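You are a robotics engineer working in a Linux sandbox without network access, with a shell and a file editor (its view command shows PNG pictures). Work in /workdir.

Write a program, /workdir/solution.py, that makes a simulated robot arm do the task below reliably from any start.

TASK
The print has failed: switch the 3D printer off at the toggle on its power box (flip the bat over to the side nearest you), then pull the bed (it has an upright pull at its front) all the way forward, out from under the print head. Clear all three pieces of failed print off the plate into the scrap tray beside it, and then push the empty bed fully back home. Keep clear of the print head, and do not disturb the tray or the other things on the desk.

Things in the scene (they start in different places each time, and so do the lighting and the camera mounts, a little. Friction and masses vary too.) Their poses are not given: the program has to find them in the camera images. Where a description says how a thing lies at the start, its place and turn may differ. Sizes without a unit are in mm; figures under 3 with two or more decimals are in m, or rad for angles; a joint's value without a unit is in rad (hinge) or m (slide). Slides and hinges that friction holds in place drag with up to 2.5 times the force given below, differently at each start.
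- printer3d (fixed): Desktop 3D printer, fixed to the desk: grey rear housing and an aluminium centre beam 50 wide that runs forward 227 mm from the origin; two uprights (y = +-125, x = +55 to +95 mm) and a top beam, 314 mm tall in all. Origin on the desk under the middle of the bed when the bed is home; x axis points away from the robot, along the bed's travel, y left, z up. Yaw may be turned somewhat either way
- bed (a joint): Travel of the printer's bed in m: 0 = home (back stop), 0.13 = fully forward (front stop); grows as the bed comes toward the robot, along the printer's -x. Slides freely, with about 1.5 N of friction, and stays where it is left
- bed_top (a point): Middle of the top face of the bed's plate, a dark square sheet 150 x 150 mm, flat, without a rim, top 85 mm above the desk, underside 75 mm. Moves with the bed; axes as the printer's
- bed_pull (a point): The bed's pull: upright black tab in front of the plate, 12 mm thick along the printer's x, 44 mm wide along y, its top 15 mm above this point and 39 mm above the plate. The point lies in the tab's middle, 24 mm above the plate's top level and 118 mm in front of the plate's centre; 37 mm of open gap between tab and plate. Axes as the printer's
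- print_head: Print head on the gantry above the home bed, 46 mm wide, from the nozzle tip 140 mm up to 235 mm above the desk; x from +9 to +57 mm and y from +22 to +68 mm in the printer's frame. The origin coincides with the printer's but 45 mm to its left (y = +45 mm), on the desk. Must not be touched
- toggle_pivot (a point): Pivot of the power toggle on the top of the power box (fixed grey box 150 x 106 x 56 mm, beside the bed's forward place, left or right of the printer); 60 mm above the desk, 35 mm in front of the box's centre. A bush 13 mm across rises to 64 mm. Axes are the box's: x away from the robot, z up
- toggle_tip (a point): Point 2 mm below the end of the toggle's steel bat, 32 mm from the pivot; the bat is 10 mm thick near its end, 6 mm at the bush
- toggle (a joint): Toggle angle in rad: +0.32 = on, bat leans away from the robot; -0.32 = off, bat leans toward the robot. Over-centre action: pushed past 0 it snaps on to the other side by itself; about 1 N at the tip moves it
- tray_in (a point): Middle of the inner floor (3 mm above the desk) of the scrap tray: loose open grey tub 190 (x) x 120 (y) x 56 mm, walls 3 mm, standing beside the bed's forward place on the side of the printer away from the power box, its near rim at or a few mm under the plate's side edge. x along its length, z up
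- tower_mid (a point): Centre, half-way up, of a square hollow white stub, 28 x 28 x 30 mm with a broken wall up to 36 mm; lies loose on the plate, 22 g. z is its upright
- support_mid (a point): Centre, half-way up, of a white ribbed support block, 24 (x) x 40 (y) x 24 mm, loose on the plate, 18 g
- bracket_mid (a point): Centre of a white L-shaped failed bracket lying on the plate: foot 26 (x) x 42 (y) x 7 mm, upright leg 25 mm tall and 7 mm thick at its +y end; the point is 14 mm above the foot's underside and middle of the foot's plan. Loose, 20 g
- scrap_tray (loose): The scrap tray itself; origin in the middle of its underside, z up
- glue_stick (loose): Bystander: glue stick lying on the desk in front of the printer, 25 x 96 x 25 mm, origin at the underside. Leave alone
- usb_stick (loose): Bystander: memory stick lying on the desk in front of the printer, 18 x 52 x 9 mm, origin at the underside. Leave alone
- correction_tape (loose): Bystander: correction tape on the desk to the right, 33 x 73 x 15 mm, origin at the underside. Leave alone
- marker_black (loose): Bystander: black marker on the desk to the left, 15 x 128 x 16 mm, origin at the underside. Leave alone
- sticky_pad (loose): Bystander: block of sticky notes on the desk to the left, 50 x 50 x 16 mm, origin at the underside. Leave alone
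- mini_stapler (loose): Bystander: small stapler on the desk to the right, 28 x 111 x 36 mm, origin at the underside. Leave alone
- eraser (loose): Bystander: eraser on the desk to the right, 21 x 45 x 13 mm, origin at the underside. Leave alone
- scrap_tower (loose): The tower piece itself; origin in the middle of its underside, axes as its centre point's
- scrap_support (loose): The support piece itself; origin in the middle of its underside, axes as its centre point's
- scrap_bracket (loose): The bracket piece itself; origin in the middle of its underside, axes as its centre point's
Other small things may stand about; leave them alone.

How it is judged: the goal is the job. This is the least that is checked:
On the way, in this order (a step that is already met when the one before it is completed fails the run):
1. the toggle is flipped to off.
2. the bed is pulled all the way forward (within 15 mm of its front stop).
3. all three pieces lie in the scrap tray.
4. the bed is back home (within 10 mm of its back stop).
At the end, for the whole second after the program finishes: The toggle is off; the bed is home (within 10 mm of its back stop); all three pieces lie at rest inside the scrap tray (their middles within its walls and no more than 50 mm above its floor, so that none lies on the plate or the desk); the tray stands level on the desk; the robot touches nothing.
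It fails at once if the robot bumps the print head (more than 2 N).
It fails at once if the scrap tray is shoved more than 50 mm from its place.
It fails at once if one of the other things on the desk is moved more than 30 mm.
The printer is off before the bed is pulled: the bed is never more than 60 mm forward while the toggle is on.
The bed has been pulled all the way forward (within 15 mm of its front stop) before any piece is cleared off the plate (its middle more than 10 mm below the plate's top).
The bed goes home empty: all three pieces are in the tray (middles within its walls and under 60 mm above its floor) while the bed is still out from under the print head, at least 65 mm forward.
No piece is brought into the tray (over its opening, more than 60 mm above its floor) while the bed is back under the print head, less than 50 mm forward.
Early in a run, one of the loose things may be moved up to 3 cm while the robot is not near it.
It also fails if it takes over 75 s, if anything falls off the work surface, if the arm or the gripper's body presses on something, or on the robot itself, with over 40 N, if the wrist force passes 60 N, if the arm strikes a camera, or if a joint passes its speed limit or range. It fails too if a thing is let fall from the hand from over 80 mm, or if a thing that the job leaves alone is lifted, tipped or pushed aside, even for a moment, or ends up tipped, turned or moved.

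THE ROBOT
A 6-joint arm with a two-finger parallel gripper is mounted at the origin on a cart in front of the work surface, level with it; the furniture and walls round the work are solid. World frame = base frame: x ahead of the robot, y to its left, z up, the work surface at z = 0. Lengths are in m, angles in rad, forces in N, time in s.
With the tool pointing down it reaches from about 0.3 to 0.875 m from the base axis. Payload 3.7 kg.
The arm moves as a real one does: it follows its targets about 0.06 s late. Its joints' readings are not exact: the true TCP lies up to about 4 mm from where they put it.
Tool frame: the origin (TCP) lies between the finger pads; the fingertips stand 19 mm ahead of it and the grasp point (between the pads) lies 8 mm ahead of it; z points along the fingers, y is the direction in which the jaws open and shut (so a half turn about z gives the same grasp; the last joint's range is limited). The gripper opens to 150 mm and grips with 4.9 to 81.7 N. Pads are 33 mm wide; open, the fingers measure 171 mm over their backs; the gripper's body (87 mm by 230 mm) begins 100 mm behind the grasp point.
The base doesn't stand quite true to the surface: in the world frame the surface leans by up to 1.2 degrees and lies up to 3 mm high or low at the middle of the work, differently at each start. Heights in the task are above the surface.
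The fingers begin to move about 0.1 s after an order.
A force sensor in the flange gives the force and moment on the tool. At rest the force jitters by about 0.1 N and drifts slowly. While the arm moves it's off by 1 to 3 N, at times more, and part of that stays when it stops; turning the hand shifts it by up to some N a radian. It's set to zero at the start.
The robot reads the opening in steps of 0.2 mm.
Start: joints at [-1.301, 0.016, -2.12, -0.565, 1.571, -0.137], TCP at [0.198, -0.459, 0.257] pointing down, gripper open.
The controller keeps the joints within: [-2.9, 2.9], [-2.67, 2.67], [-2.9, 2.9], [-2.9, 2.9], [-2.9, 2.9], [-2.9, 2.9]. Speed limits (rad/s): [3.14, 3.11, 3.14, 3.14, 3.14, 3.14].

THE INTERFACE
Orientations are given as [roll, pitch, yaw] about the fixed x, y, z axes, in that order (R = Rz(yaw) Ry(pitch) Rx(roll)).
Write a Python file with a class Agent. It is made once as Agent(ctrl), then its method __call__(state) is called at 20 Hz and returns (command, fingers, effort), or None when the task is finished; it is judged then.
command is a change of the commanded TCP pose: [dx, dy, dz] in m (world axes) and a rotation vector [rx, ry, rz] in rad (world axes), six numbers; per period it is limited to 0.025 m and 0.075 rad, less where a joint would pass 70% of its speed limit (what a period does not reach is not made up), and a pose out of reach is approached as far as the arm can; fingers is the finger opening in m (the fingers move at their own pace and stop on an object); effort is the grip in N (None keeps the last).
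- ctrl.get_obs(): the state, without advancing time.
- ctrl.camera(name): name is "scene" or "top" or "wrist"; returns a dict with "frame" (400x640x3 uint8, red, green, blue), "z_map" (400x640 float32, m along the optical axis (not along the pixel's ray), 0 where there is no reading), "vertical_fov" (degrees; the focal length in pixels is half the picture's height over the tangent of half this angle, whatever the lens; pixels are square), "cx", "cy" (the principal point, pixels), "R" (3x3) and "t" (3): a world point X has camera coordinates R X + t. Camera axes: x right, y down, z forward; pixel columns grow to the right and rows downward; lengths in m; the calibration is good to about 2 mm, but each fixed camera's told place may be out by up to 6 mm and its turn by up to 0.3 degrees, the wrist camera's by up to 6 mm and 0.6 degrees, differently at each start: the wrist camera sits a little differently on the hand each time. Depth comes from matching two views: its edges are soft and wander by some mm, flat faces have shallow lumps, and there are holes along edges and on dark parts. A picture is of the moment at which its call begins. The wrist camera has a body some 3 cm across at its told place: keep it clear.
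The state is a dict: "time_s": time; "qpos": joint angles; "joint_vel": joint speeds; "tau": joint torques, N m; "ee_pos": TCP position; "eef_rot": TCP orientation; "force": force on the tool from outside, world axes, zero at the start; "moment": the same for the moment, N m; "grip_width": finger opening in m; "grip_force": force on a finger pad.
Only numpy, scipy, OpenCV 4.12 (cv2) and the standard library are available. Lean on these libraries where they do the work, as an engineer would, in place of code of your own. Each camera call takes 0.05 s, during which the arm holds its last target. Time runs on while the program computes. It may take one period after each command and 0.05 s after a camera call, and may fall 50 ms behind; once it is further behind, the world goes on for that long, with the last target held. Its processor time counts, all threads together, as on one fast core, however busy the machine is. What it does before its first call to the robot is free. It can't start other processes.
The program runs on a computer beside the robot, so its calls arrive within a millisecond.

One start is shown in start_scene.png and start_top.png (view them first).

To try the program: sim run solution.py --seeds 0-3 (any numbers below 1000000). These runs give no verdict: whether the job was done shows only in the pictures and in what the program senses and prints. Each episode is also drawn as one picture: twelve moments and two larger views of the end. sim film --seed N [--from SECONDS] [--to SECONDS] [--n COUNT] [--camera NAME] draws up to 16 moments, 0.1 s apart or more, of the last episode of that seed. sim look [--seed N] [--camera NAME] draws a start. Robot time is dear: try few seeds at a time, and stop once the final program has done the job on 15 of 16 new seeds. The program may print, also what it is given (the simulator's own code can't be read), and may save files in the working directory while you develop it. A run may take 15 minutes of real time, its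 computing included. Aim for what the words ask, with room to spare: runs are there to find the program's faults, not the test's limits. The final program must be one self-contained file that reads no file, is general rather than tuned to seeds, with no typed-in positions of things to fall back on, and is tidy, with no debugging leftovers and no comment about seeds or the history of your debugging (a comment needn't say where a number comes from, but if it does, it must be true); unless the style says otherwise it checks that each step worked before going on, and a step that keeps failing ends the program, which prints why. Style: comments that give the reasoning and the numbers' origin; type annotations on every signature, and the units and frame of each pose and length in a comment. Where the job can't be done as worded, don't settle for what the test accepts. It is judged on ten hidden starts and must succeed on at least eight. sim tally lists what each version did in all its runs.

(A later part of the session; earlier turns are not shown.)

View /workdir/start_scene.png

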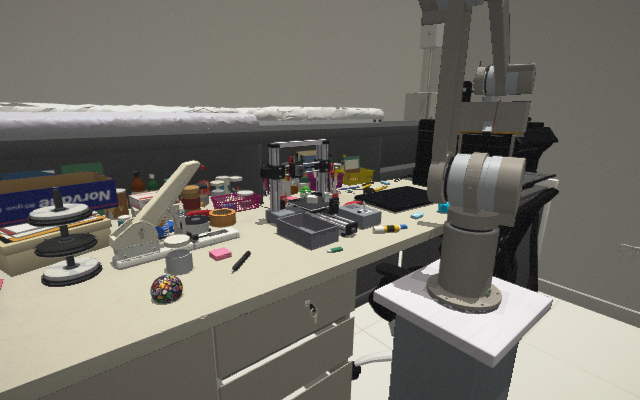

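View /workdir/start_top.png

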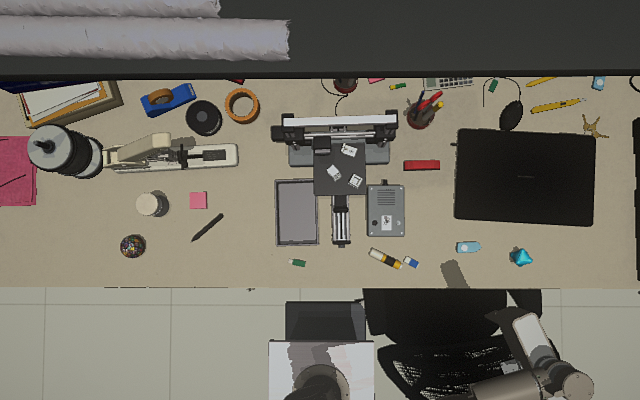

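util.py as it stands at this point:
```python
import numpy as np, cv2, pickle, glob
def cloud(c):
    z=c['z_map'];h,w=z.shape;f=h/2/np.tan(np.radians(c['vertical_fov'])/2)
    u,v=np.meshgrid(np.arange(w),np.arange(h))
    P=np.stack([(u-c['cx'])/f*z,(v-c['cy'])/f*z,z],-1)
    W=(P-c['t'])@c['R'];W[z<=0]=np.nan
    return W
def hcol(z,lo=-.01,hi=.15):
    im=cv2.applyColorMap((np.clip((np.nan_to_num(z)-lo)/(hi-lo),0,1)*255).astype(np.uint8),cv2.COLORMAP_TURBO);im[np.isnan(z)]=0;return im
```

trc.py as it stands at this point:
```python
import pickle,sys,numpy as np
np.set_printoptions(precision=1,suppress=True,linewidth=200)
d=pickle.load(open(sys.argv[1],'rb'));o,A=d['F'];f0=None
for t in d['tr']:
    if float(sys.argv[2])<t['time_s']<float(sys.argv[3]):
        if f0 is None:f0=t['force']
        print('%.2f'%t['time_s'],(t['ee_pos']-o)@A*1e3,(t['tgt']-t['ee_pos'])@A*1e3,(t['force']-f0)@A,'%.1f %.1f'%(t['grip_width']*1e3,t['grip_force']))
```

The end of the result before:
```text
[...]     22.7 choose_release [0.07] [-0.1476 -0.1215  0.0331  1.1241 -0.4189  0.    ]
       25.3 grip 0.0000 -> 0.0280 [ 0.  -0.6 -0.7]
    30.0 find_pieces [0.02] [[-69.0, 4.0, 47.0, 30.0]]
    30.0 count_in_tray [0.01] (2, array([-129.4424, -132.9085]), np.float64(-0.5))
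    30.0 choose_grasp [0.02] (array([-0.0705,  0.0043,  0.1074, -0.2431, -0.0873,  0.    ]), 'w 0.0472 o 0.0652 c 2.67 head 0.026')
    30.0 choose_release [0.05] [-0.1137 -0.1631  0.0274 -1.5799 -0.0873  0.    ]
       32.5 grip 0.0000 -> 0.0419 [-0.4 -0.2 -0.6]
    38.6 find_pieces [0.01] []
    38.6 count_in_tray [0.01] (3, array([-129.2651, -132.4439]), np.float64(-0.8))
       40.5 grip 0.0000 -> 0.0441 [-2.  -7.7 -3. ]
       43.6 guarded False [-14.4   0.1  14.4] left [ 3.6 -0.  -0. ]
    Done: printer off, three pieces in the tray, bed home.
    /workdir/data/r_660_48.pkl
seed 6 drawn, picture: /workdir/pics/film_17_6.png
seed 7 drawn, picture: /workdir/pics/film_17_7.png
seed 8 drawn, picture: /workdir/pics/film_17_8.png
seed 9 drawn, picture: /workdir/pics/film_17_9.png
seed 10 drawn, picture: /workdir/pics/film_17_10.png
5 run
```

```bash
cd /workdir; cat > audit.py <<'E'
from util import *
from solution import *
import os,sys
H=box_points(*HEAD,.004);G=box_points(*GANTRY,.008)
for fn in sorted(glob.glob('data/r_*'),key=os.path.getmtime)[-int(sys.argv[1]):]:
    d=pickle.load(open(fn,'rb'));F=Frame(*d['F']);ps=[]
    for s in d['tr']:
        R=Rotation.from_euler('xyz',s['eef_rot']).as_matrix()
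        ps.append(np.r_[F.local(s['ee_pos']),Rotation.from_matrix(F.axes.T@R@FINGERS_DOWN).as_euler('ZYX')])
    f=np.array([s['force'] for s in d['tr']]);t=np.array([s['time_s'] for s in d['tr']]);j=np.linalg.norm(f[2:]-f[:-2],axis=1)
    q=np.array([s['qpos'] for s in d['tr']])
    print(fn,'head %.3f gantry %.3f'%(clearance(ps[::2],(BODY,CAMERA),H),clearance(ps[::2],(BODY,CAMERA),G)),'|q|',abs(q).max(0).round(2),'jumps',sorted(set(t[2:][j>5].round().tolist())))
E
OPENBLAS_NUM_THREADS=1 python3 audit.py 9; python3 trc.py data/r_686_-50.pkl 7.7 10.8 | awk 'NR%2'; cat solution.py
```

View /workdir/pics/film_17_8.png

```text
data/r_691_-16.pkl head 0.038 gantry 0.020 |q| [1.3  0.73 2.49 1.36 1.7  1.62] jumps [8.0, 10.0, 12.0, 13.0, 14.0, 22.0, 24.0, 39.0, 43.0, 44.0, 46.0, 50.0, 51.0]
data/r_637_53.pkl head 0.037 gantry 0.022 |q| [1.3  0.73 2.72 1.61 1.72 1.91] jumps [11.0, 13.0, 15.0, 34.0, 36.0, 40.0, 45.0, 48.0, 51.0]
data/r_631_22.pkl head 0.036 gantry 0.020 |q| [1.3  0.63 2.7  1.56 1.68 1.67] jumps [10.0, 13.0, 17.0, 18.0, 24.0, 31.0, 35.0, 39.0, 43.0, 47.0, 50.0, 51.0]
data/r_683_-43.pkl head 0.037 gantry 0.021 |q| [1.3  0.67 2.54 1.4  1.69 1.95] jumps [10.0, 13.0, 15.0, 17.0, 40.0, 44.0, 47.0, 50.0, 51.0]
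data/r_661_-51.pkl head 0.057 gantry 0.024 |q| [1.3  0.69 2.61 1.42 1.72 2.01] jumps [10.0, 11.0, 13.0, 36.0, 42.0, 45.0, 46.0]
data/r_676_8.pkl head 0.028 gantry 0.038 |q| [1.3  0.77 2.58 1.63 1.66 1.24] jumps [11.0, 13.0, 14.0, 33.0, 39.0, 42.0]
data/r_652_65.pkl head 0.045 gantry 0.026 |q| [1.3  0.64 2.61 1.4  2.13 2.25] jumps [3.0, 11.0, 13.0, 14.0, 41.0, 42.0, 44.0, 45.0]
data/r_686_-50.pkl head 0.040 gantry 0.015 |q| [1.3  0.75 2.54 1.74 1.86 1.89] jumps [10.0, 12.0, 15.0, 19.0, 36.0, 42.0, 43.0, 45.0, 46.0]
data/r_660_48.pkl head 0.027 gantry 0.026 |q| [1.3  0.69 2.62 1.87 2.   1.51] jumps [11.0, 13.0, 14.0, 33.0, 40.0, 44.0]
7.73 [-178.9  -48.2  180.3] [-1.   6.4 -0.3] [0. 0. 0.] 39.9 0.0
7.83 [-180.1  -38.5  182.6] [-1.   6.4 -0.3] [-0.  -0.1  0.6] 39.9 0.0
7.93 [-181.3  -28.8  184.8] [-1.   6.4 -0.2] [ 1.1 -1.1 -0.7] 39.9 0.0
8.03 [-182.5  -19.   187.1] [-1.   6.3 -0.1] [ 1.5  0.6 -0.4] 39.9 0.0
8.13 [-183.7   -9.9  189.2] [-0.7  5.3 -0.3] [ 1.6  0.5 -0.3] 39.9 0.0
8.23 [-184.7   -3.6  190.6] [-0.3  3.  -0.8] [2.1 0.6 0.3] 39.9 0.0
8.33 [-184.8   -1.6  191.3] [-0.2  1.6 -1.3] [3.4 0.4 0.4] 39.9 0.0
8.43 [-184.6   -1.4  191.5] [-0.4  1.4 -1.5] [ 3.3  0.6 -0.2] 39.9 0.0
8.53 [-184.5   -1.2  191.6] [-0.5  1.2 -1.6] [ 2.9  0.6 -0.2] 39.9 0.0
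8.63 [-184.6   -0.9  191.5] [-0.4  0.9 -1.5] [3.2 0.6 0.2] 39.9 0.0
8.73 [-184.7   -0.7  191.3] [-0.3  0.7 -1.3] [ 3.1  0.7 -0.1] 39.9 0.0
8.83 [-184.8   -0.6  191. ] [ 0.  -0.   0.1] [ 3.   0.8 -0.2] 39.9 0.0
8.93 [-184.9   -0.3  190.4] [ 0.  -0.   0.1] [ 3.3  0.5 -0.4] 39.9 0.0
9.03 [-185.     0.2  189.7] [ 0.1 -0.2  0.4] [ 3.9  0.6 -0.4] 39.9 0.0
9.13 [-185.1    0.4  189.3] [ 0.1 -0.4  0.7] [ 4.1  0.1 -0.3] 39.9 0.0
9.28 [-185.1    0.4  188.7] [ 2.8 -0.4  0.1] [2.3 1.4 0.8] 39.9 0.0
9.38 [-180.2    0.6  183.5] [11.5 -0.6 -1.1] [1.3 0.9 1.2] 51.0 0.0
9.48 [-161.5    0.4  175.3] [16.  -0.4 -3.5] [ 0.7  2.1 -1.2] 64.9 0.0
9.58 [-135.1    0.1  168.3] [ 7.2 -0.2 -4.6] [5.6 1.1 0.9] 67.7 0.0
9.68 [-120.4    0.1  163. ] [-2.  -0.2 -1.9] [ 5.4  0.6 -0.3] 67.9 0.0
9.78 [-120.4    0.5  159.9] [-1.6 -0.5  1.1] [4.8 0.4 0.1] 67.9 0.0
9.88 [-123.     1.1  158.9] [ 0.9 -1.2  2.1] [ 4.3  1.1 -1.1] 67.9 0.0
9.98 [-123.2    0.9  159.5] [ 1.1 -1.   1.5] [ 4.1  0.5 -1.3] 67.9 0.0
10.08 [-123.2    0.7  159.7] [ 1.2 -0.8  1.3] [ 3.6  0.9 -1.1] 67.9 0.0
10.18 [-122.9    0.5  160. ] [-0.2  0.1 -0.2] [ 3.4  0.8 -1.1] 67.9 0.0
10.28 [-122.4    0.2  160.4] [-0.3  0.1 -0.2] [ 4.1  1.  -0.5] 67.9 0.0
10.38 [-121.8   -0.2  161. ] [-0.5  0.2 -0.2] [ 3.8  1.  -1.2] 67.9 0.0
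10.48 [-121.3   -0.5  161.5] [-0.8  0.4 -0.5] [ 3.7  0.7 -1.5] 67.9 0.0
10.58 [-121.2   -0.5  161.6] [-0.9  0.5 -0.8] [ 3.9  0.8 -1.2] 67.9 0.0
10.68 [-120.9   -0.6  161.6] [-1.2  0.5 -3.4] [ 3.6  1.2 -0.5] 67.9 0.0
10.78 [-119.9   -0.9  158.2] [-2.2  0.8 -7.3] [ 4.7  0.9 -0.3] 67.9 0.0
"""Switch a 3D printer off, pull its bed out, clear it into the tray and push it home.

Units are m, rad, N and s throughout.  Frames:
  world    the robot's base.
  printer  origin on the desk under the middle of the home bed, x away from the robot
           along the bed's travel, y left, z along the desk's normal.
  tool     origin at the TCP, z along the fingers, y along the jaws' travel.
A "pose" is the TCP's [x, y, z, yaw, pitch, roll] in the printer frame.  With all angles
zero the fingers point down, the jaws work along y and the wrist camera is on the far
side; a negative pitch leans the hand back, about the jaws' axis.

The top camera only finds the printer roughly.  All that is touched is measured with the
wrist camera, which shares the arm's position error and so cancels it.
Sizes are the task description's unless their comment says otherwise.
"""
from dataclasses import dataclass
from itertools import product
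from typing import Any, Generator, Optional, Sequence

import cv2
import numpy as np
from scipy import ndimage, optimize
from scipy.spatial.transform import Rotation

cv2.setNumThreads(1)  # all threads' time is charged, so more of them gain nothing

Array = np.ndarray
Steps = Generator[Array, None, Any]  # yields one arm command per control period

# ---- The scene (m; heights above the desk; printer frame) ----
PLATE_Z = 0.085
PLATE_SIZE = (0.150, 0.150)
BED_TRAVEL = 0.130
BEAM_END_X = -0.227
PULL_AHEAD = 0.118  # from the plate's centre forward to the pull's middle
PULL_WIDTH = 0.044
PULL_TOP_Z = 0.124
HEAD = ((0.009, 0.022, 0.140), (0.057, 0.068, 0.235))  # low and high corner
# The gantry as a solid wall, grown to cover the carriages that ride on the uprights.
GANTRY = ((0.048, -0.180, 0.0), (0.048, 0.180, 0.314))
BOX_SIZE = (0.150, 0.106)
BOX_Z = 0.056
PIVOT_AHEAD = 0.035  # from the power box's centre forward to the toggle's pivot
BAT_TOP_Z = 0.092  # pivot at 0.060, plus 0.034 of bat leaning by 0.32 rad
TRAY_SIZE = (0.187, 0.117)  # between the middles of the 3 mm walls
TRAY_RIM_Z = 0.056
TRAY_FLOOR_Z = 0.003
PIECES = 3
PIECE_AREA = 0.0011  # m^2; each piece covers 950 to 1270 mm^2 in the wrist camera's depth

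# ---- The hand (m; tool frame) ----
TIP_Z = 0.019
PAD_HALF = 0.0165
FULL_OPEN = 0.150
FINGER_THICK = 0.0105  # (0.171 over the backs - 0.150 opening) / 2
# Boxes as (centre, half size).  The body starts at z = 0.008 - 0.100 and is drawn 0.2 long
# to stand for the wrist too; the camera is at its told place, grown by its 6 mm tolerance.
BODY = ((0.0, 0.0, -0.192), (0.0435, 0.115, 0.100))
CAMERA = ((0.085, 0.004, -0.188), (0.021, 0.021, 0.021))
# The step where a pad's upper end stands proud of its finger, measured in depth pictures.
PAD_STEP_Z = -0.047

# ---- Motion and forces (chosen) ----
PERIOD = 0.05
FAST, GENTLE, CREEP = 0.30, 0.10, 0.008  # m/s: free air, near things, into contact
TURN_RATE = 1.2  # rad/s; the last joint must also undo the base's turn, within 70% of 3.14
BUMP_FORCE = 10.0  # N, well over the 1 to 3 N that the sensor is off in motion
HEAD_MARGIN = 0.015  # m, least planned gap to head and gantry
HOVER = 0.055  # m of lift: takes a held piece over the 39 mm pull, the bed's highest part
LET_GO = 0.008  # m that the jaws open to release a piece
ATTEMPTS = 3
PLAN_CELL = 0.001  # m, about one pixel of the wrist camera from the poses below
# Poses for looking.  The pitch undoes the camera's 15 degree slant, and the fingers then
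# only hide what lies in front of the toggle and of the pulled-out plate.
LOW_VIEW = np.array([-0.185, 0.0, 0.190, 0.0, -0.26, 0.0])
HIGH_VIEW = np.array([-0.222, 0.0, 0.215, 0.0, -0.26, 0.0])


class StepFailed(Exception):
    """A step cannot be done; the message says why."""


# ======================================================================== geometry

@dataclass
class Frame:
    """A frame placed in the world: origin in m, axes as the columns of a matrix."""
    origin: Array
    axes: Array

    def local(self, points: Array) -> Array:
        """World points (m) in this frame."""
        return (points - self.origin) @ self.axes

    def world(self, points: Array) -> Array:
        """This frame's points (m) in the world."""
        return points @ self.axes.T + self.origin


@dataclass
class Rect:
    """A rectangle in plan: centre (m) and yaw (rad) in the printer frame, size in m."""
    centre: Array
    yaw: float
    size: Array

    def local(self, points: Array) -> Array:
        """Printer-frame points as x, y (m) along the rectangle's own axes."""
        return (points[..., :2] - self.centre) @ turn(self.yaw)[:2, :2]

    def at(self, x: float, y: float) -> Array:
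        """The rectangle's own x, y (m) as printer-frame x, y."""
        return self.centre + turn(self.yaw)[:2, :2] @ (x, y)

    def outside(self, points: Array) -> Array:
        """How far (m) printer-frame points lie outside the outline; negative within."""
        return (np.abs(self.local(points)) - self.size / 2).max(axis=-1)


def turn(yaw: float) -> Array:
    """Matrix of a turn (rad) about z."""
    c, s = np.cos(yaw), np.sin(yaw)
    return np.array([[c, -s, 0.0], [s, c, 0.0], [0.0, 0.0, 1.0]])


FINGERS_DOWN = np.diag([1.0, -1.0, -1.0])  # tool axes in the printer frame at zero angles


def tool_axes(pose: Array) -> Array:
    """The tool's axes at a pose, as columns in the printer frame."""
    return Rotation.from_euler("ZYX", pose[3:]).as_matrix() @ FINGERS_DOWN


def shifted(pose: Array, x: float = 0.0, y: float = 0.0, z: float = 0.0) -> Array:
    """A pose moved (m) along the printer's axes."""
    return pose + (x, y, z, 0.0, 0.0, 0.0)


def crop(points: Array, low: Sequence[float], high: Sequence[float]) -> Array:
    """The points between two corners (m, in the points' frame)."""
    return points[((points > low) & (points < high)).all(axis=1)]


def box_points(low: Sequence[float], high: Sequence[float], step: float) -> Array:
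    """Points at most `step` apart that fill a box (m, in the corners' frame)."""
    ticks = [np.linspace(a, b, int(np.ceil((b - a) / step)) + 1) for a, b in zip(low, high)]
    return np.stack(np.meshgrid(*ticks), axis=-1).reshape(-1, 3)


def thin(points: Array, cell: float) -> Array:
    """One point for each occupied cube of side `cell` (m)."""
    index = ((points - points.min(axis=0)) / cell).astype(int)
    keys = np.ravel_multi_index(index.T, index.max(axis=0) + 1)
    return points[np.unique(keys, return_index=True)[1]]


def finger_boxes(opening: float) -> list:
    """Both fingers at an opening (m), tip to body, as tool-frame (centre, half size)."""
    y = (opening + FINGER_THICK) / 2
    half = (PAD_HALF, FINGER_THICK / 2, 0.056)
    return [((0.0, side * y, TIP_Z - half[2]), half) for side in (-1, 1)]


def clearance(poses: Sequence[Array], boxes: Sequence, points: Array) -> float:
    """Least gap (m) from tool-frame boxes, at any of the poses, to printer-frame points."""
    least = np.inf
    for pose in poses:
        local = (points - pose[:3]) @ tool_axes(pose)
        for centre, half in boxes:
            gap = np.maximum(np.abs(local - centre) - half, 0.0)
            least = np.einsum("ij,ij->i", gap, gap).min(initial=least)
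    return float(np.sqrt(least))


KEEP_CLEAR = np.vstack([box_points(*HEAD, 0.010), box_points(*GANTRY, 0.015)])


# ======================================================================== perception

def point_cloud(picture: dict) -> tuple[Array, Array]:
    """A picture's depth readings as world points (m), and their grey levels."""
    depth = picture["z_map"]
    focal = depth.shape[0] / 2 / np.tan(np.radians(picture["vertical_fov"]) / 2)
    row, col = np.nonzero(depth > 0)
    rays = np.column_stack([(col - picture["cx"]) / focal, (row - picture["cy"]) / focal,
                            np.ones(len(row))])
    points = (rays * depth[row, col, None] - picture["t"]) @ picture["R"]
    return points, cv2.cvtColor(picture["frame"], cv2.COLOR_RGB2GRAY)[row, col]


def unsmear(picture: dict) -> dict:
    """A straight-down picture with the rounded-off far edges of things lifted back up.

    Soft depth edges sink along the ray, which stretches a thing away from the picture's
    centre.  Each pixel takes the least depth of the 4 pixels on its way to the centre.
    That lifts a fringe of background too, so the result is for use with a colour mask.
    """
    depth = np.where(picture["z_map"] > 0, picture["z_map"], np.inf).astype(np.float32)
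    row, col = np.indices(depth.shape, np.float32)
    bearing = np.arctan2(row - np.float32(picture["cy"]), col - np.float32(picture["cx"]))
    right, down = np.cos(bearing), np.sin(bearing)
    nearest = np.min([cv2.remap(depth, col - k * right, row - k * down, cv2.INTER_NEAREST)
                      for k in range(5)], axis=0)
    return {**picture, "z_map": np.nan_to_num(nearest, posinf=0.0)}


def need(points: Array, count: int, what: str) -> Array:
    """The points, provided that there are enough of them to measure `what`."""
    if len(points) < count:
        raise StepFailed(f"cannot see {what}")
    return points


def fit_plane(points: Array) -> Array:
    """a, b, c (m) of z = a x + b y + c through most of the points, in their frame."""
    points = points[::len(points) // 2000 + 1]
    basis = np.column_stack([points[:, :2], np.ones(len(points))])
    return optimize.least_squares(lambda k: basis @ k - points[:, 2],
                                  [0.0, 0.0, np.median(points[:, 2])],
                                  loss="cauchy", f_scale=0.002).x


def plan_image(points: Array, gap: int) -> tuple[Array, Array, Array]:
    """Points drawn from above, with holes under `gap` cells shut and stray readings dropped.

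    Returns the image, each point's cell, and x, y (m, the points' frame) of the first cell.
    """
    corner = points[:, :2].min(axis=0) - gap * PLAN_CELL
    index = np.rint((points[:, :2] - corner) / PLAN_CELL).astype(int)
    image = np.zeros(index.max(axis=0) + gap + 1, np.uint8)
    image[tuple(index.T)] = 1
    image = cv2.morphologyEx(image, cv2.MORPH_CLOSE, np.ones((gap, gap)))
    return cv2.morphologyEx(image, cv2.MORPH_OPEN, np.ones((3, 3))), index, corner


def group_pieces(points: Array) -> list[Array]:
    """Sort printer-frame points (m) on pieces into one group for each piece.

    Close neighbours join up in plan, so a patch is split into as many as its area holds.
    """
    if not len(points):
        return []
    image, index, _ = plan_image(points, 3)
    patches, labels, stats, _ = cv2.connectedComponentsWithStats(image)
    groups = []
    for k in range(1, patches):
        share = stats[k, cv2.CC_STAT_AREA] * PLAN_CELL ** 2 / PIECE_AREA
        if share < 0.25:  # depth noise
            continue
        patch, count = points[labels[tuple(index.T)] == k], max(1, round(share))
        _, part, _ = cv2.kmeans(patch[:, :2].astype(np.float32), count, None,
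                                (cv2.TERM_CRITERIA_MAX_ITER, 20, 0), 3, cv2.KMEANS_PP_CENTERS)
        groups += [patch[part.ravel() == i] for i in range(count)]
    return groups


def face_outline(points: Array, what: str) -> Array:
    """Outline (x, y in m, the points' frame) of the largest flat face among the points."""
    image, _, corner = plan_image(need(points, 2000, what), 9)  # dark faces are full of holes
    contours, _ = cv2.findContours(image, cv2.RETR_EXTERNAL, cv2.CHAIN_APPROX_NONE)
    return max(contours, key=cv2.contourArea)[:, 0, ::-1] * PLAN_CELL + corner


def fit_rect(edge: Array, size: Sequence[float], centre: Sequence[float], what: str) -> Rect:
< truncated lines 305-582 >
... The shaft that the piece comes down, in the frame of an upright tool.
    shaft = ((np.mean(grasp.span), 0.0, 0.0), (np.ptp(grasp.span) / 2, grasp.width / 2, 0.2))
    fingers = finger_boxes(grasp.width + LET_GO)
    options = []
    for x, y in product(np.linspace(-0.064, 0.064, 17), np.linspace(-0.032, 0.032, 9)):
        spot = tray.at(x, y * np.sign(tray.centre[1]))
        distance = np.linalg.norm(near_tray[:, :2] - spot, axis=1)
        if distance.min() < 0.015:  # less than half the narrowest piece plus a gap
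            continue
        around = near_tray[distance < 0.06]
        for heading, (drop, lean) in product(np.radians([-90, -65, -25, 0, 25, 65, 90]),
                                             ((0.002, 0.0), (0.025, 0.0), (0.010, 0.25))):
            yaw = tray.yaw + heading
            tcp = spot - np.mean(grasp.span) * turn(yaw)[:2, 0]
            pose = np.array([*tcp, floor_z + drop, yaw, grasp.pose[4] - lean, 0.0])
            cost = (20 * x - 10 * y + 100 * drop + 10 * lean + 0.3 * abs(np.sin(2 * heading))
                    + 0.1 * abs(yaw - grasp.pose[3]))
            options.append((cost, pose, around))
    best, best_cost = None, np.inf
    for cost, pose, around in sorted(options, key=lambda option: option[0]):
        if cost >= best_cost:
            break
        near = min(clearance([pose], fingers, around),
                   clearance([pose * (1, 1, 1, 1, 0, 0)], [shaft, *fingers], around))
        cost += 600 * max(0.0, 0.007 - near)
        if near < 0.003 or cost >= best_cost:
            continue
        head = head_gap(pose, grasp.pose[2] + HOVER)
        cost += 80 * max(0.0, 0.028 - head)
        if head > HEAD_MARGIN and cost < best_cost and clearance([pose], [BODY], high) > 0.010:
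            best, best_cost = pose, cost
    if best is None:
        raise StepFailed("there is no free place in the tray that the hand can reach")
    return best


def trajectory(poses: Sequence[Array], speed: float) -> Array:
    """One pose a period along straight legs through the poses, at `speed` (m/s) at most.

    Smoothing over 0.3 s eases the start and the stop and rounds corners by about 1 cm.
    """
    poses = np.array(poses)
    legs = np.diff(poses, axis=0)
    seconds = np.maximum(np.linalg.norm(legs[:, :3], axis=1) / speed,
                         np.linalg.norm(legs[:, 3:], axis=1) / TURN_RATE)
    knots = np.concatenate([[0.0], np.cumsum(seconds + 1e-9)])
    times = PERIOD * np.arange(-2, np.ceil(knots[-1] / PERIOD) + 4)
    path = np.column_stack([np.interp(times, knots, column) for column in poses.T])
    window = np.hanning(9)[1:-1]
    return ndimage.convolve1d(path, window / window.sum(), axis=0, mode="nearest")


# ======================================================================== the robot

class Agent:
    """Runs the job as a generator that yields one arm command per control period."""

    def __init__(self, ctrl: Any) -> None:
        self.ctrl = ctrl
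        self.state = ctrl.get_obs()
        self.target = self.tool()  # commands are changes, so their sum is kept here
        self.opening = FULL_OPEN  # m
        self.effort = 10.0  # N
        self.printer = Frame(np.zeros(3), np.eye(3))
        self.camera_error = np.zeros(3)  # m, tool frame
        self.job = self.run()

    def __call__(self, state: dict) -> Optional[tuple[Array, float, float]]:
        self.state = state
        try:
            return next(self.job), self.opening, self.effort
        except StopIteration:
            print("Done: printer off, three pieces in the tray, bed home.")
        except StepFailed as reason:
            print(f"Stopped: {reason}.")
        return None

    # ---- moving and sensing ----

    def tool(self) -> Frame:
        """The tool frame in the world, as the joints read."""
        return Frame(np.array(self.state["ee_pos"]),
                     Rotation.from_euler("xyz", self.state["eef_rot"]).as_matrix())

    def pose(self) -> Array:
        """The commanded pose (printer frame)."""
        angles = Rotation.from_matrix(self.printer.axes.T @ self.target.axes @ FINGERS_DOWN)
        return np.concatenate([self.printer.local(self.target.origin), angles.as_euler("ZYX")])

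    def wait(self, seconds: float) -> Steps:
        """Hold the target."""
        for _ in range(round(seconds / PERIOD)):
            yield np.zeros(6)

    def move(self, *poses: Array, speed: float = FAST, limit: float = np.inf) -> Steps:
        """Go through the poses; stop and return False if the force changes by `limit` (N).

        The sensor's zero shifts by many N as the hand turns, so only the change counts.
        """
        rest = np.array(self.state["force"])
        for pose in trajectory([self.pose(), *poses], speed):
            last = self.target
            self.target = Frame(self.printer.world(pose[:3]), self.printer.axes @ tool_axes(pose))
            spin = Rotation.from_matrix(self.target.axes @ last.axes.T).as_rotvec()
            yield np.concatenate([self.target.origin - last.origin, spin])
            if np.linalg.norm(self.state["force"] - rest) > limit:
                return False
        return True

    def travel(self, *poses: Array) -> Steps:
        """Go through free air to the last pose, and make up what the controller left out."""
        yield from self.move(*poses)
        for _ in range(ATTEMPTS):
            for _ in range(8):
                yield from self.wait(PERIOD)
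                tool = self.tool()
                if (np.linalg.norm(tool.origin - self.target.origin) < 0.0015
                        and Rotation.from_matrix(tool.axes.T @ self.target.axes).magnitude() < 0.01):
                    return
            self.target = tool
            yield from self.move(poses[-1], speed=GENTLE)
        raise StepFailed("the arm does not reach its target")

    def grip(self, opening: float, effort: float) -> Steps:
        """Order an opening (m) and a grip (N), and wait until the fingers stand still."""
        self.opening, self.effort = opening, effort
        widths = []
        while abs(self.state["grip_width"] - opening) > 0.001 and len(widths) < 40:
            yield from self.wait(PERIOD)
            widths.append(self.state["grip_width"])
            if len(widths) > 5 and np.ptp(widths[-4:]) < 0.0005:  # they start 0.1 s late
                break

    def scene_points(self, picture: dict) -> tuple[Array, Array]:
        """Printer-frame points (m) and greys of what a wrist picture shows below the fingers."""
        points, grey = point_cloud(picture)
        points = self.printer.local(points - self.tool().axes @ self.camera_error)
        below = points[:, 2] < 0.14
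        return points[below], grey[below]

    def look(self, *via: Array) -> Steps:
        """Go by way of the poses to the low view; return its printer-frame points (m)."""
        yield from self.travel(*via, LOW_VIEW)
        return self.scene_points(self.ctrl.camera("wrist"))[0]

    def survey(self, tray_side: int, *via: Array) -> Steps:
        """Return a Survey, taken 3 cm toward the tray so that the plate hides little of it."""
        self.opening = 0.0  # shut fingers hide least
        yield from self.travel(*via, shifted(HIGH_VIEW, y=0.03 * tray_side))
        picture = self.ctrl.camera("wrist")
        points, _ = self.scene_points(picture)
        plate, tray = find_plate(points), find_tray(points, tray_side)
        pieces = find_pieces(points, *self.scene_points(unsmear(picture)), plate)
        standing = thin(points[points[:, 2] > TRAY_FLOOR_Z + 0.005], 0.004)
        return Survey(plate, tray, pieces, count_in_tray(points, tray),
                      np.vstack([standing, pull_points(plate)]))

    # ---- the job ----

    def run(self) -> Steps:
        """The whole job; each step raises StepFailed unless it sees that it has worked."""
        points = yield from self.locate_printer()
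        box = find_power_box(points)
        tray_side = -int(np.sign(box.centre[1]))
        points = yield from self.switch_off(box, points)
        survey = yield from self.pull_bed_out(find_plate(points), tray_side)
        survey = yield from self.clear_plate(survey, tray_side)
        yield from self.push_bed_home(survey.plate)

    def locate_printer(self) -> Steps:
        """Find the printer frame and the camera's error; return printer-frame points (m)."""
        points, _ = point_cloud(self.ctrl.camera("wrist"))
        self.camera_error = camera_error(self.tool().local(points), self.state["grip_width"])
        self.printer = find_printer_roughly(point_cloud(self.ctrl.camera("top"))[0])
        self.opening = 0.050  # the beam's end shows between the fingers, the box outside them
        # Cross the desk at the start's height, well above the clutter.
        points = self.printer.world((yield from self.look(shifted(LOW_VIEW, z=0.06))))
        self.printer = refine_printer(self.printer, points)
        return self.printer.local(points)

    def switch_off(self, box: Rect, points: Array) -> Steps:
        """Flip the bat with the far finger by part-shutting the jaws; return the last view.

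        The weakest grip is ample for the 1 N needed and cannot strain the switch.  The far
        pad goes from 26 mm behind the pivot (the bat reaches 16 mm) to 1 mm, which puts the
        10 mm thick bat 4 mm over centre; the near pad stays 11 mm clear of the off bat.
        """
        for attempt in range(ATTEMPTS + 1):
            if bat_lean(points, box) < -0.004:
                return points
            if attempt == ATTEMPTS:
                raise StepFailed("the toggle does not stay off")
            # Fingertips 12 mm down the bat, 16 mm over the bush; each retry pushes 2 mm more.
            pose = np.array([*box.at(-PIVOT_AHEAD - 0.013 - 0.002 * attempt, 0.0),
                             BAT_TOP_Z - 0.012 + TIP_Z,
                             box.yaw + np.copysign(np.pi / 2, box.centre[1]), 0.0, 0.0])
            above = shifted(pose, z=0.06)
            self.opening = 0.078
            yield from self.travel(above)
            yield from self.grip(self.opening, 5.0)
            if (yield from self.move(pose, speed=GENTLE, limit=BUMP_FORCE)):
                yield from self.grip(0.028, 5.0)
                yield from self.grip(0.040, 10.0)
            points = yield from self.look(above)

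    def slide_bed(self, plate: Rect, travel: float) -> Steps:
        """Take the pull by its ends and slide the bed onto the stop at `travel` (m forward).

        Held so, the hand's long body lies across the printer, 8 cm short of the head at
        home.  The grip is enough for 4 N of drag, yet slips before the stop is strained.
        """
        # Fingertips 22 mm down the pull, and so still above the plate.
        pose = np.array([*plate.at(-PULL_AHEAD, 0.0), PULL_TOP_Z - 0.022 + TIP_Z, 0.0, 0.0, 0.0])
        stroke = -travel - plate.centre[0]
        ahead = np.sign(BED_TRAVEL / 2 - travel)  # direction along x that leads into the stop
        self.opening = PULL_WIDTH + 0.024
        yield from self.travel(shifted(pose, z=0.04))
        yield from self.grip(self.opening, 10.0)
        if (yield from self.move(pose, speed=GENTLE, limit=BUMP_FORCE)):
            yield from self.grip(0.0, 10.0)
            if abs(self.state["grip_width"] - PULL_WIDTH) < 0.005:
                # Gripping draws the hand onto the pull's middle: follow, not to load the rail.
                pose[1] = self.printer.local(self.tool().origin)[1]
                yield from self.move(pose, speed=GENTLE)
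                # Gently, as the pieces lie loose; the last 6 mm and up to 6 more by feel.
                if (yield from self.move(shifted(pose, x=stroke - 0.006 * ahead), speed=GENTLE,
                                         limit=2 * BUMP_FORCE)):
                    yield from self.move(shifted(pose, x=stroke + 0.006 * ahead), speed=CREEP,
                                         limit=0.7 * BUMP_FORCE)
            yield from self.grip(PULL_WIDTH + 0.016, 10.0)
        yield from self.move(shifted(self.pose(), z=0.04), speed=2 * GENTLE)

    def pull_bed_out(self, plate: Rect, tray_side: int) -> Steps:
        """Bring the bed to its front stop; return the Survey that shows it there."""
        for _ in range(ATTEMPTS):
            yield from self.slide_bed(plate, BED_TRAVEL)
            survey = yield from self.survey(tray_side)
            plate = survey.plate
            if -plate.centre[0] > BED_TRAVEL - 0.006:  # what the camera can be out by
                return survey
        raise StepFailed("the bed does not come all the way forward")

    def clear_plate(self, survey: Survey, tray_side: int) -> Steps:
        """Move the pieces one by one, looking afresh each time; return the last Survey."""
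        failures = 0
        while survey.pieces:
            before = survey
            way_back = yield from self.move_piece(survey)
            survey = yield from self.survey(tray_side, *way_back)
            if len(survey.pieces) >= len(before.pieces) and survey.in_tray <= before.in_tray:
                failures += 1
            if failures == ATTEMPTS:
                raise StepFailed("a piece does not come off the plate")
        if survey.in_tray < PIECES:
            raise StepFailed(f"the plate is empty but only {survey.in_tray} pieces show in the tray")
        return survey

    def move_piece(self, survey: Survey) -> Steps:
        """Try to set one piece down in the tray; return the poses that lead clear again."""
        grasp = choose_grasp(survey)
        release = choose_release(survey, grasp)
        carry_z = grasp.pose[2] + HOVER
        off_plate, off_tray = way_out(grasp.pose, carry_z), way_out(release, carry_z)
        self.opening = grasp.opening
        yield from self.travel(*off_plate[::-1])
        yield from self.grip(grasp.opening, 15.0)
        if not (yield from self.move(grasp.pose, speed=GENTLE, limit=BUMP_FORCE)):
            return off_plate
        yield from self.grip(0.0, 15.0)  # some 70 times a piece's weight
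        if not 0.005 < self.state["grip_width"] < grasp.width + 0.005:
            yield from self.grip(grasp.opening, 15.0)
            return off_plate
        yield from self.travel(*off_plate, *off_tray[::-1], shifted(release, z=0.06))
        yield from self.move(release, speed=GENTLE, limit=BUMP_FORCE)
        yield from self.grip(self.state["grip_width"] + LET_GO, 15.0)
        yield from self.move(shifted(release, z=0.04), speed=2 * GENTLE)
        return off_tray

    def push_bed_home(self, plate: Rect) -> Steps:
        """Bring the bed to its back stop, and leave the hand in the air above the printer."""
        for _ in range(ATTEMPTS):
            yield from self.slide_bed(plate, 0.0)
            points = yield from self.look()
            plate = find_plate(points)
            if -plate.centre[0] < 0.005:
                return
        raise StepFailed("the bed does not go all the way home")
```

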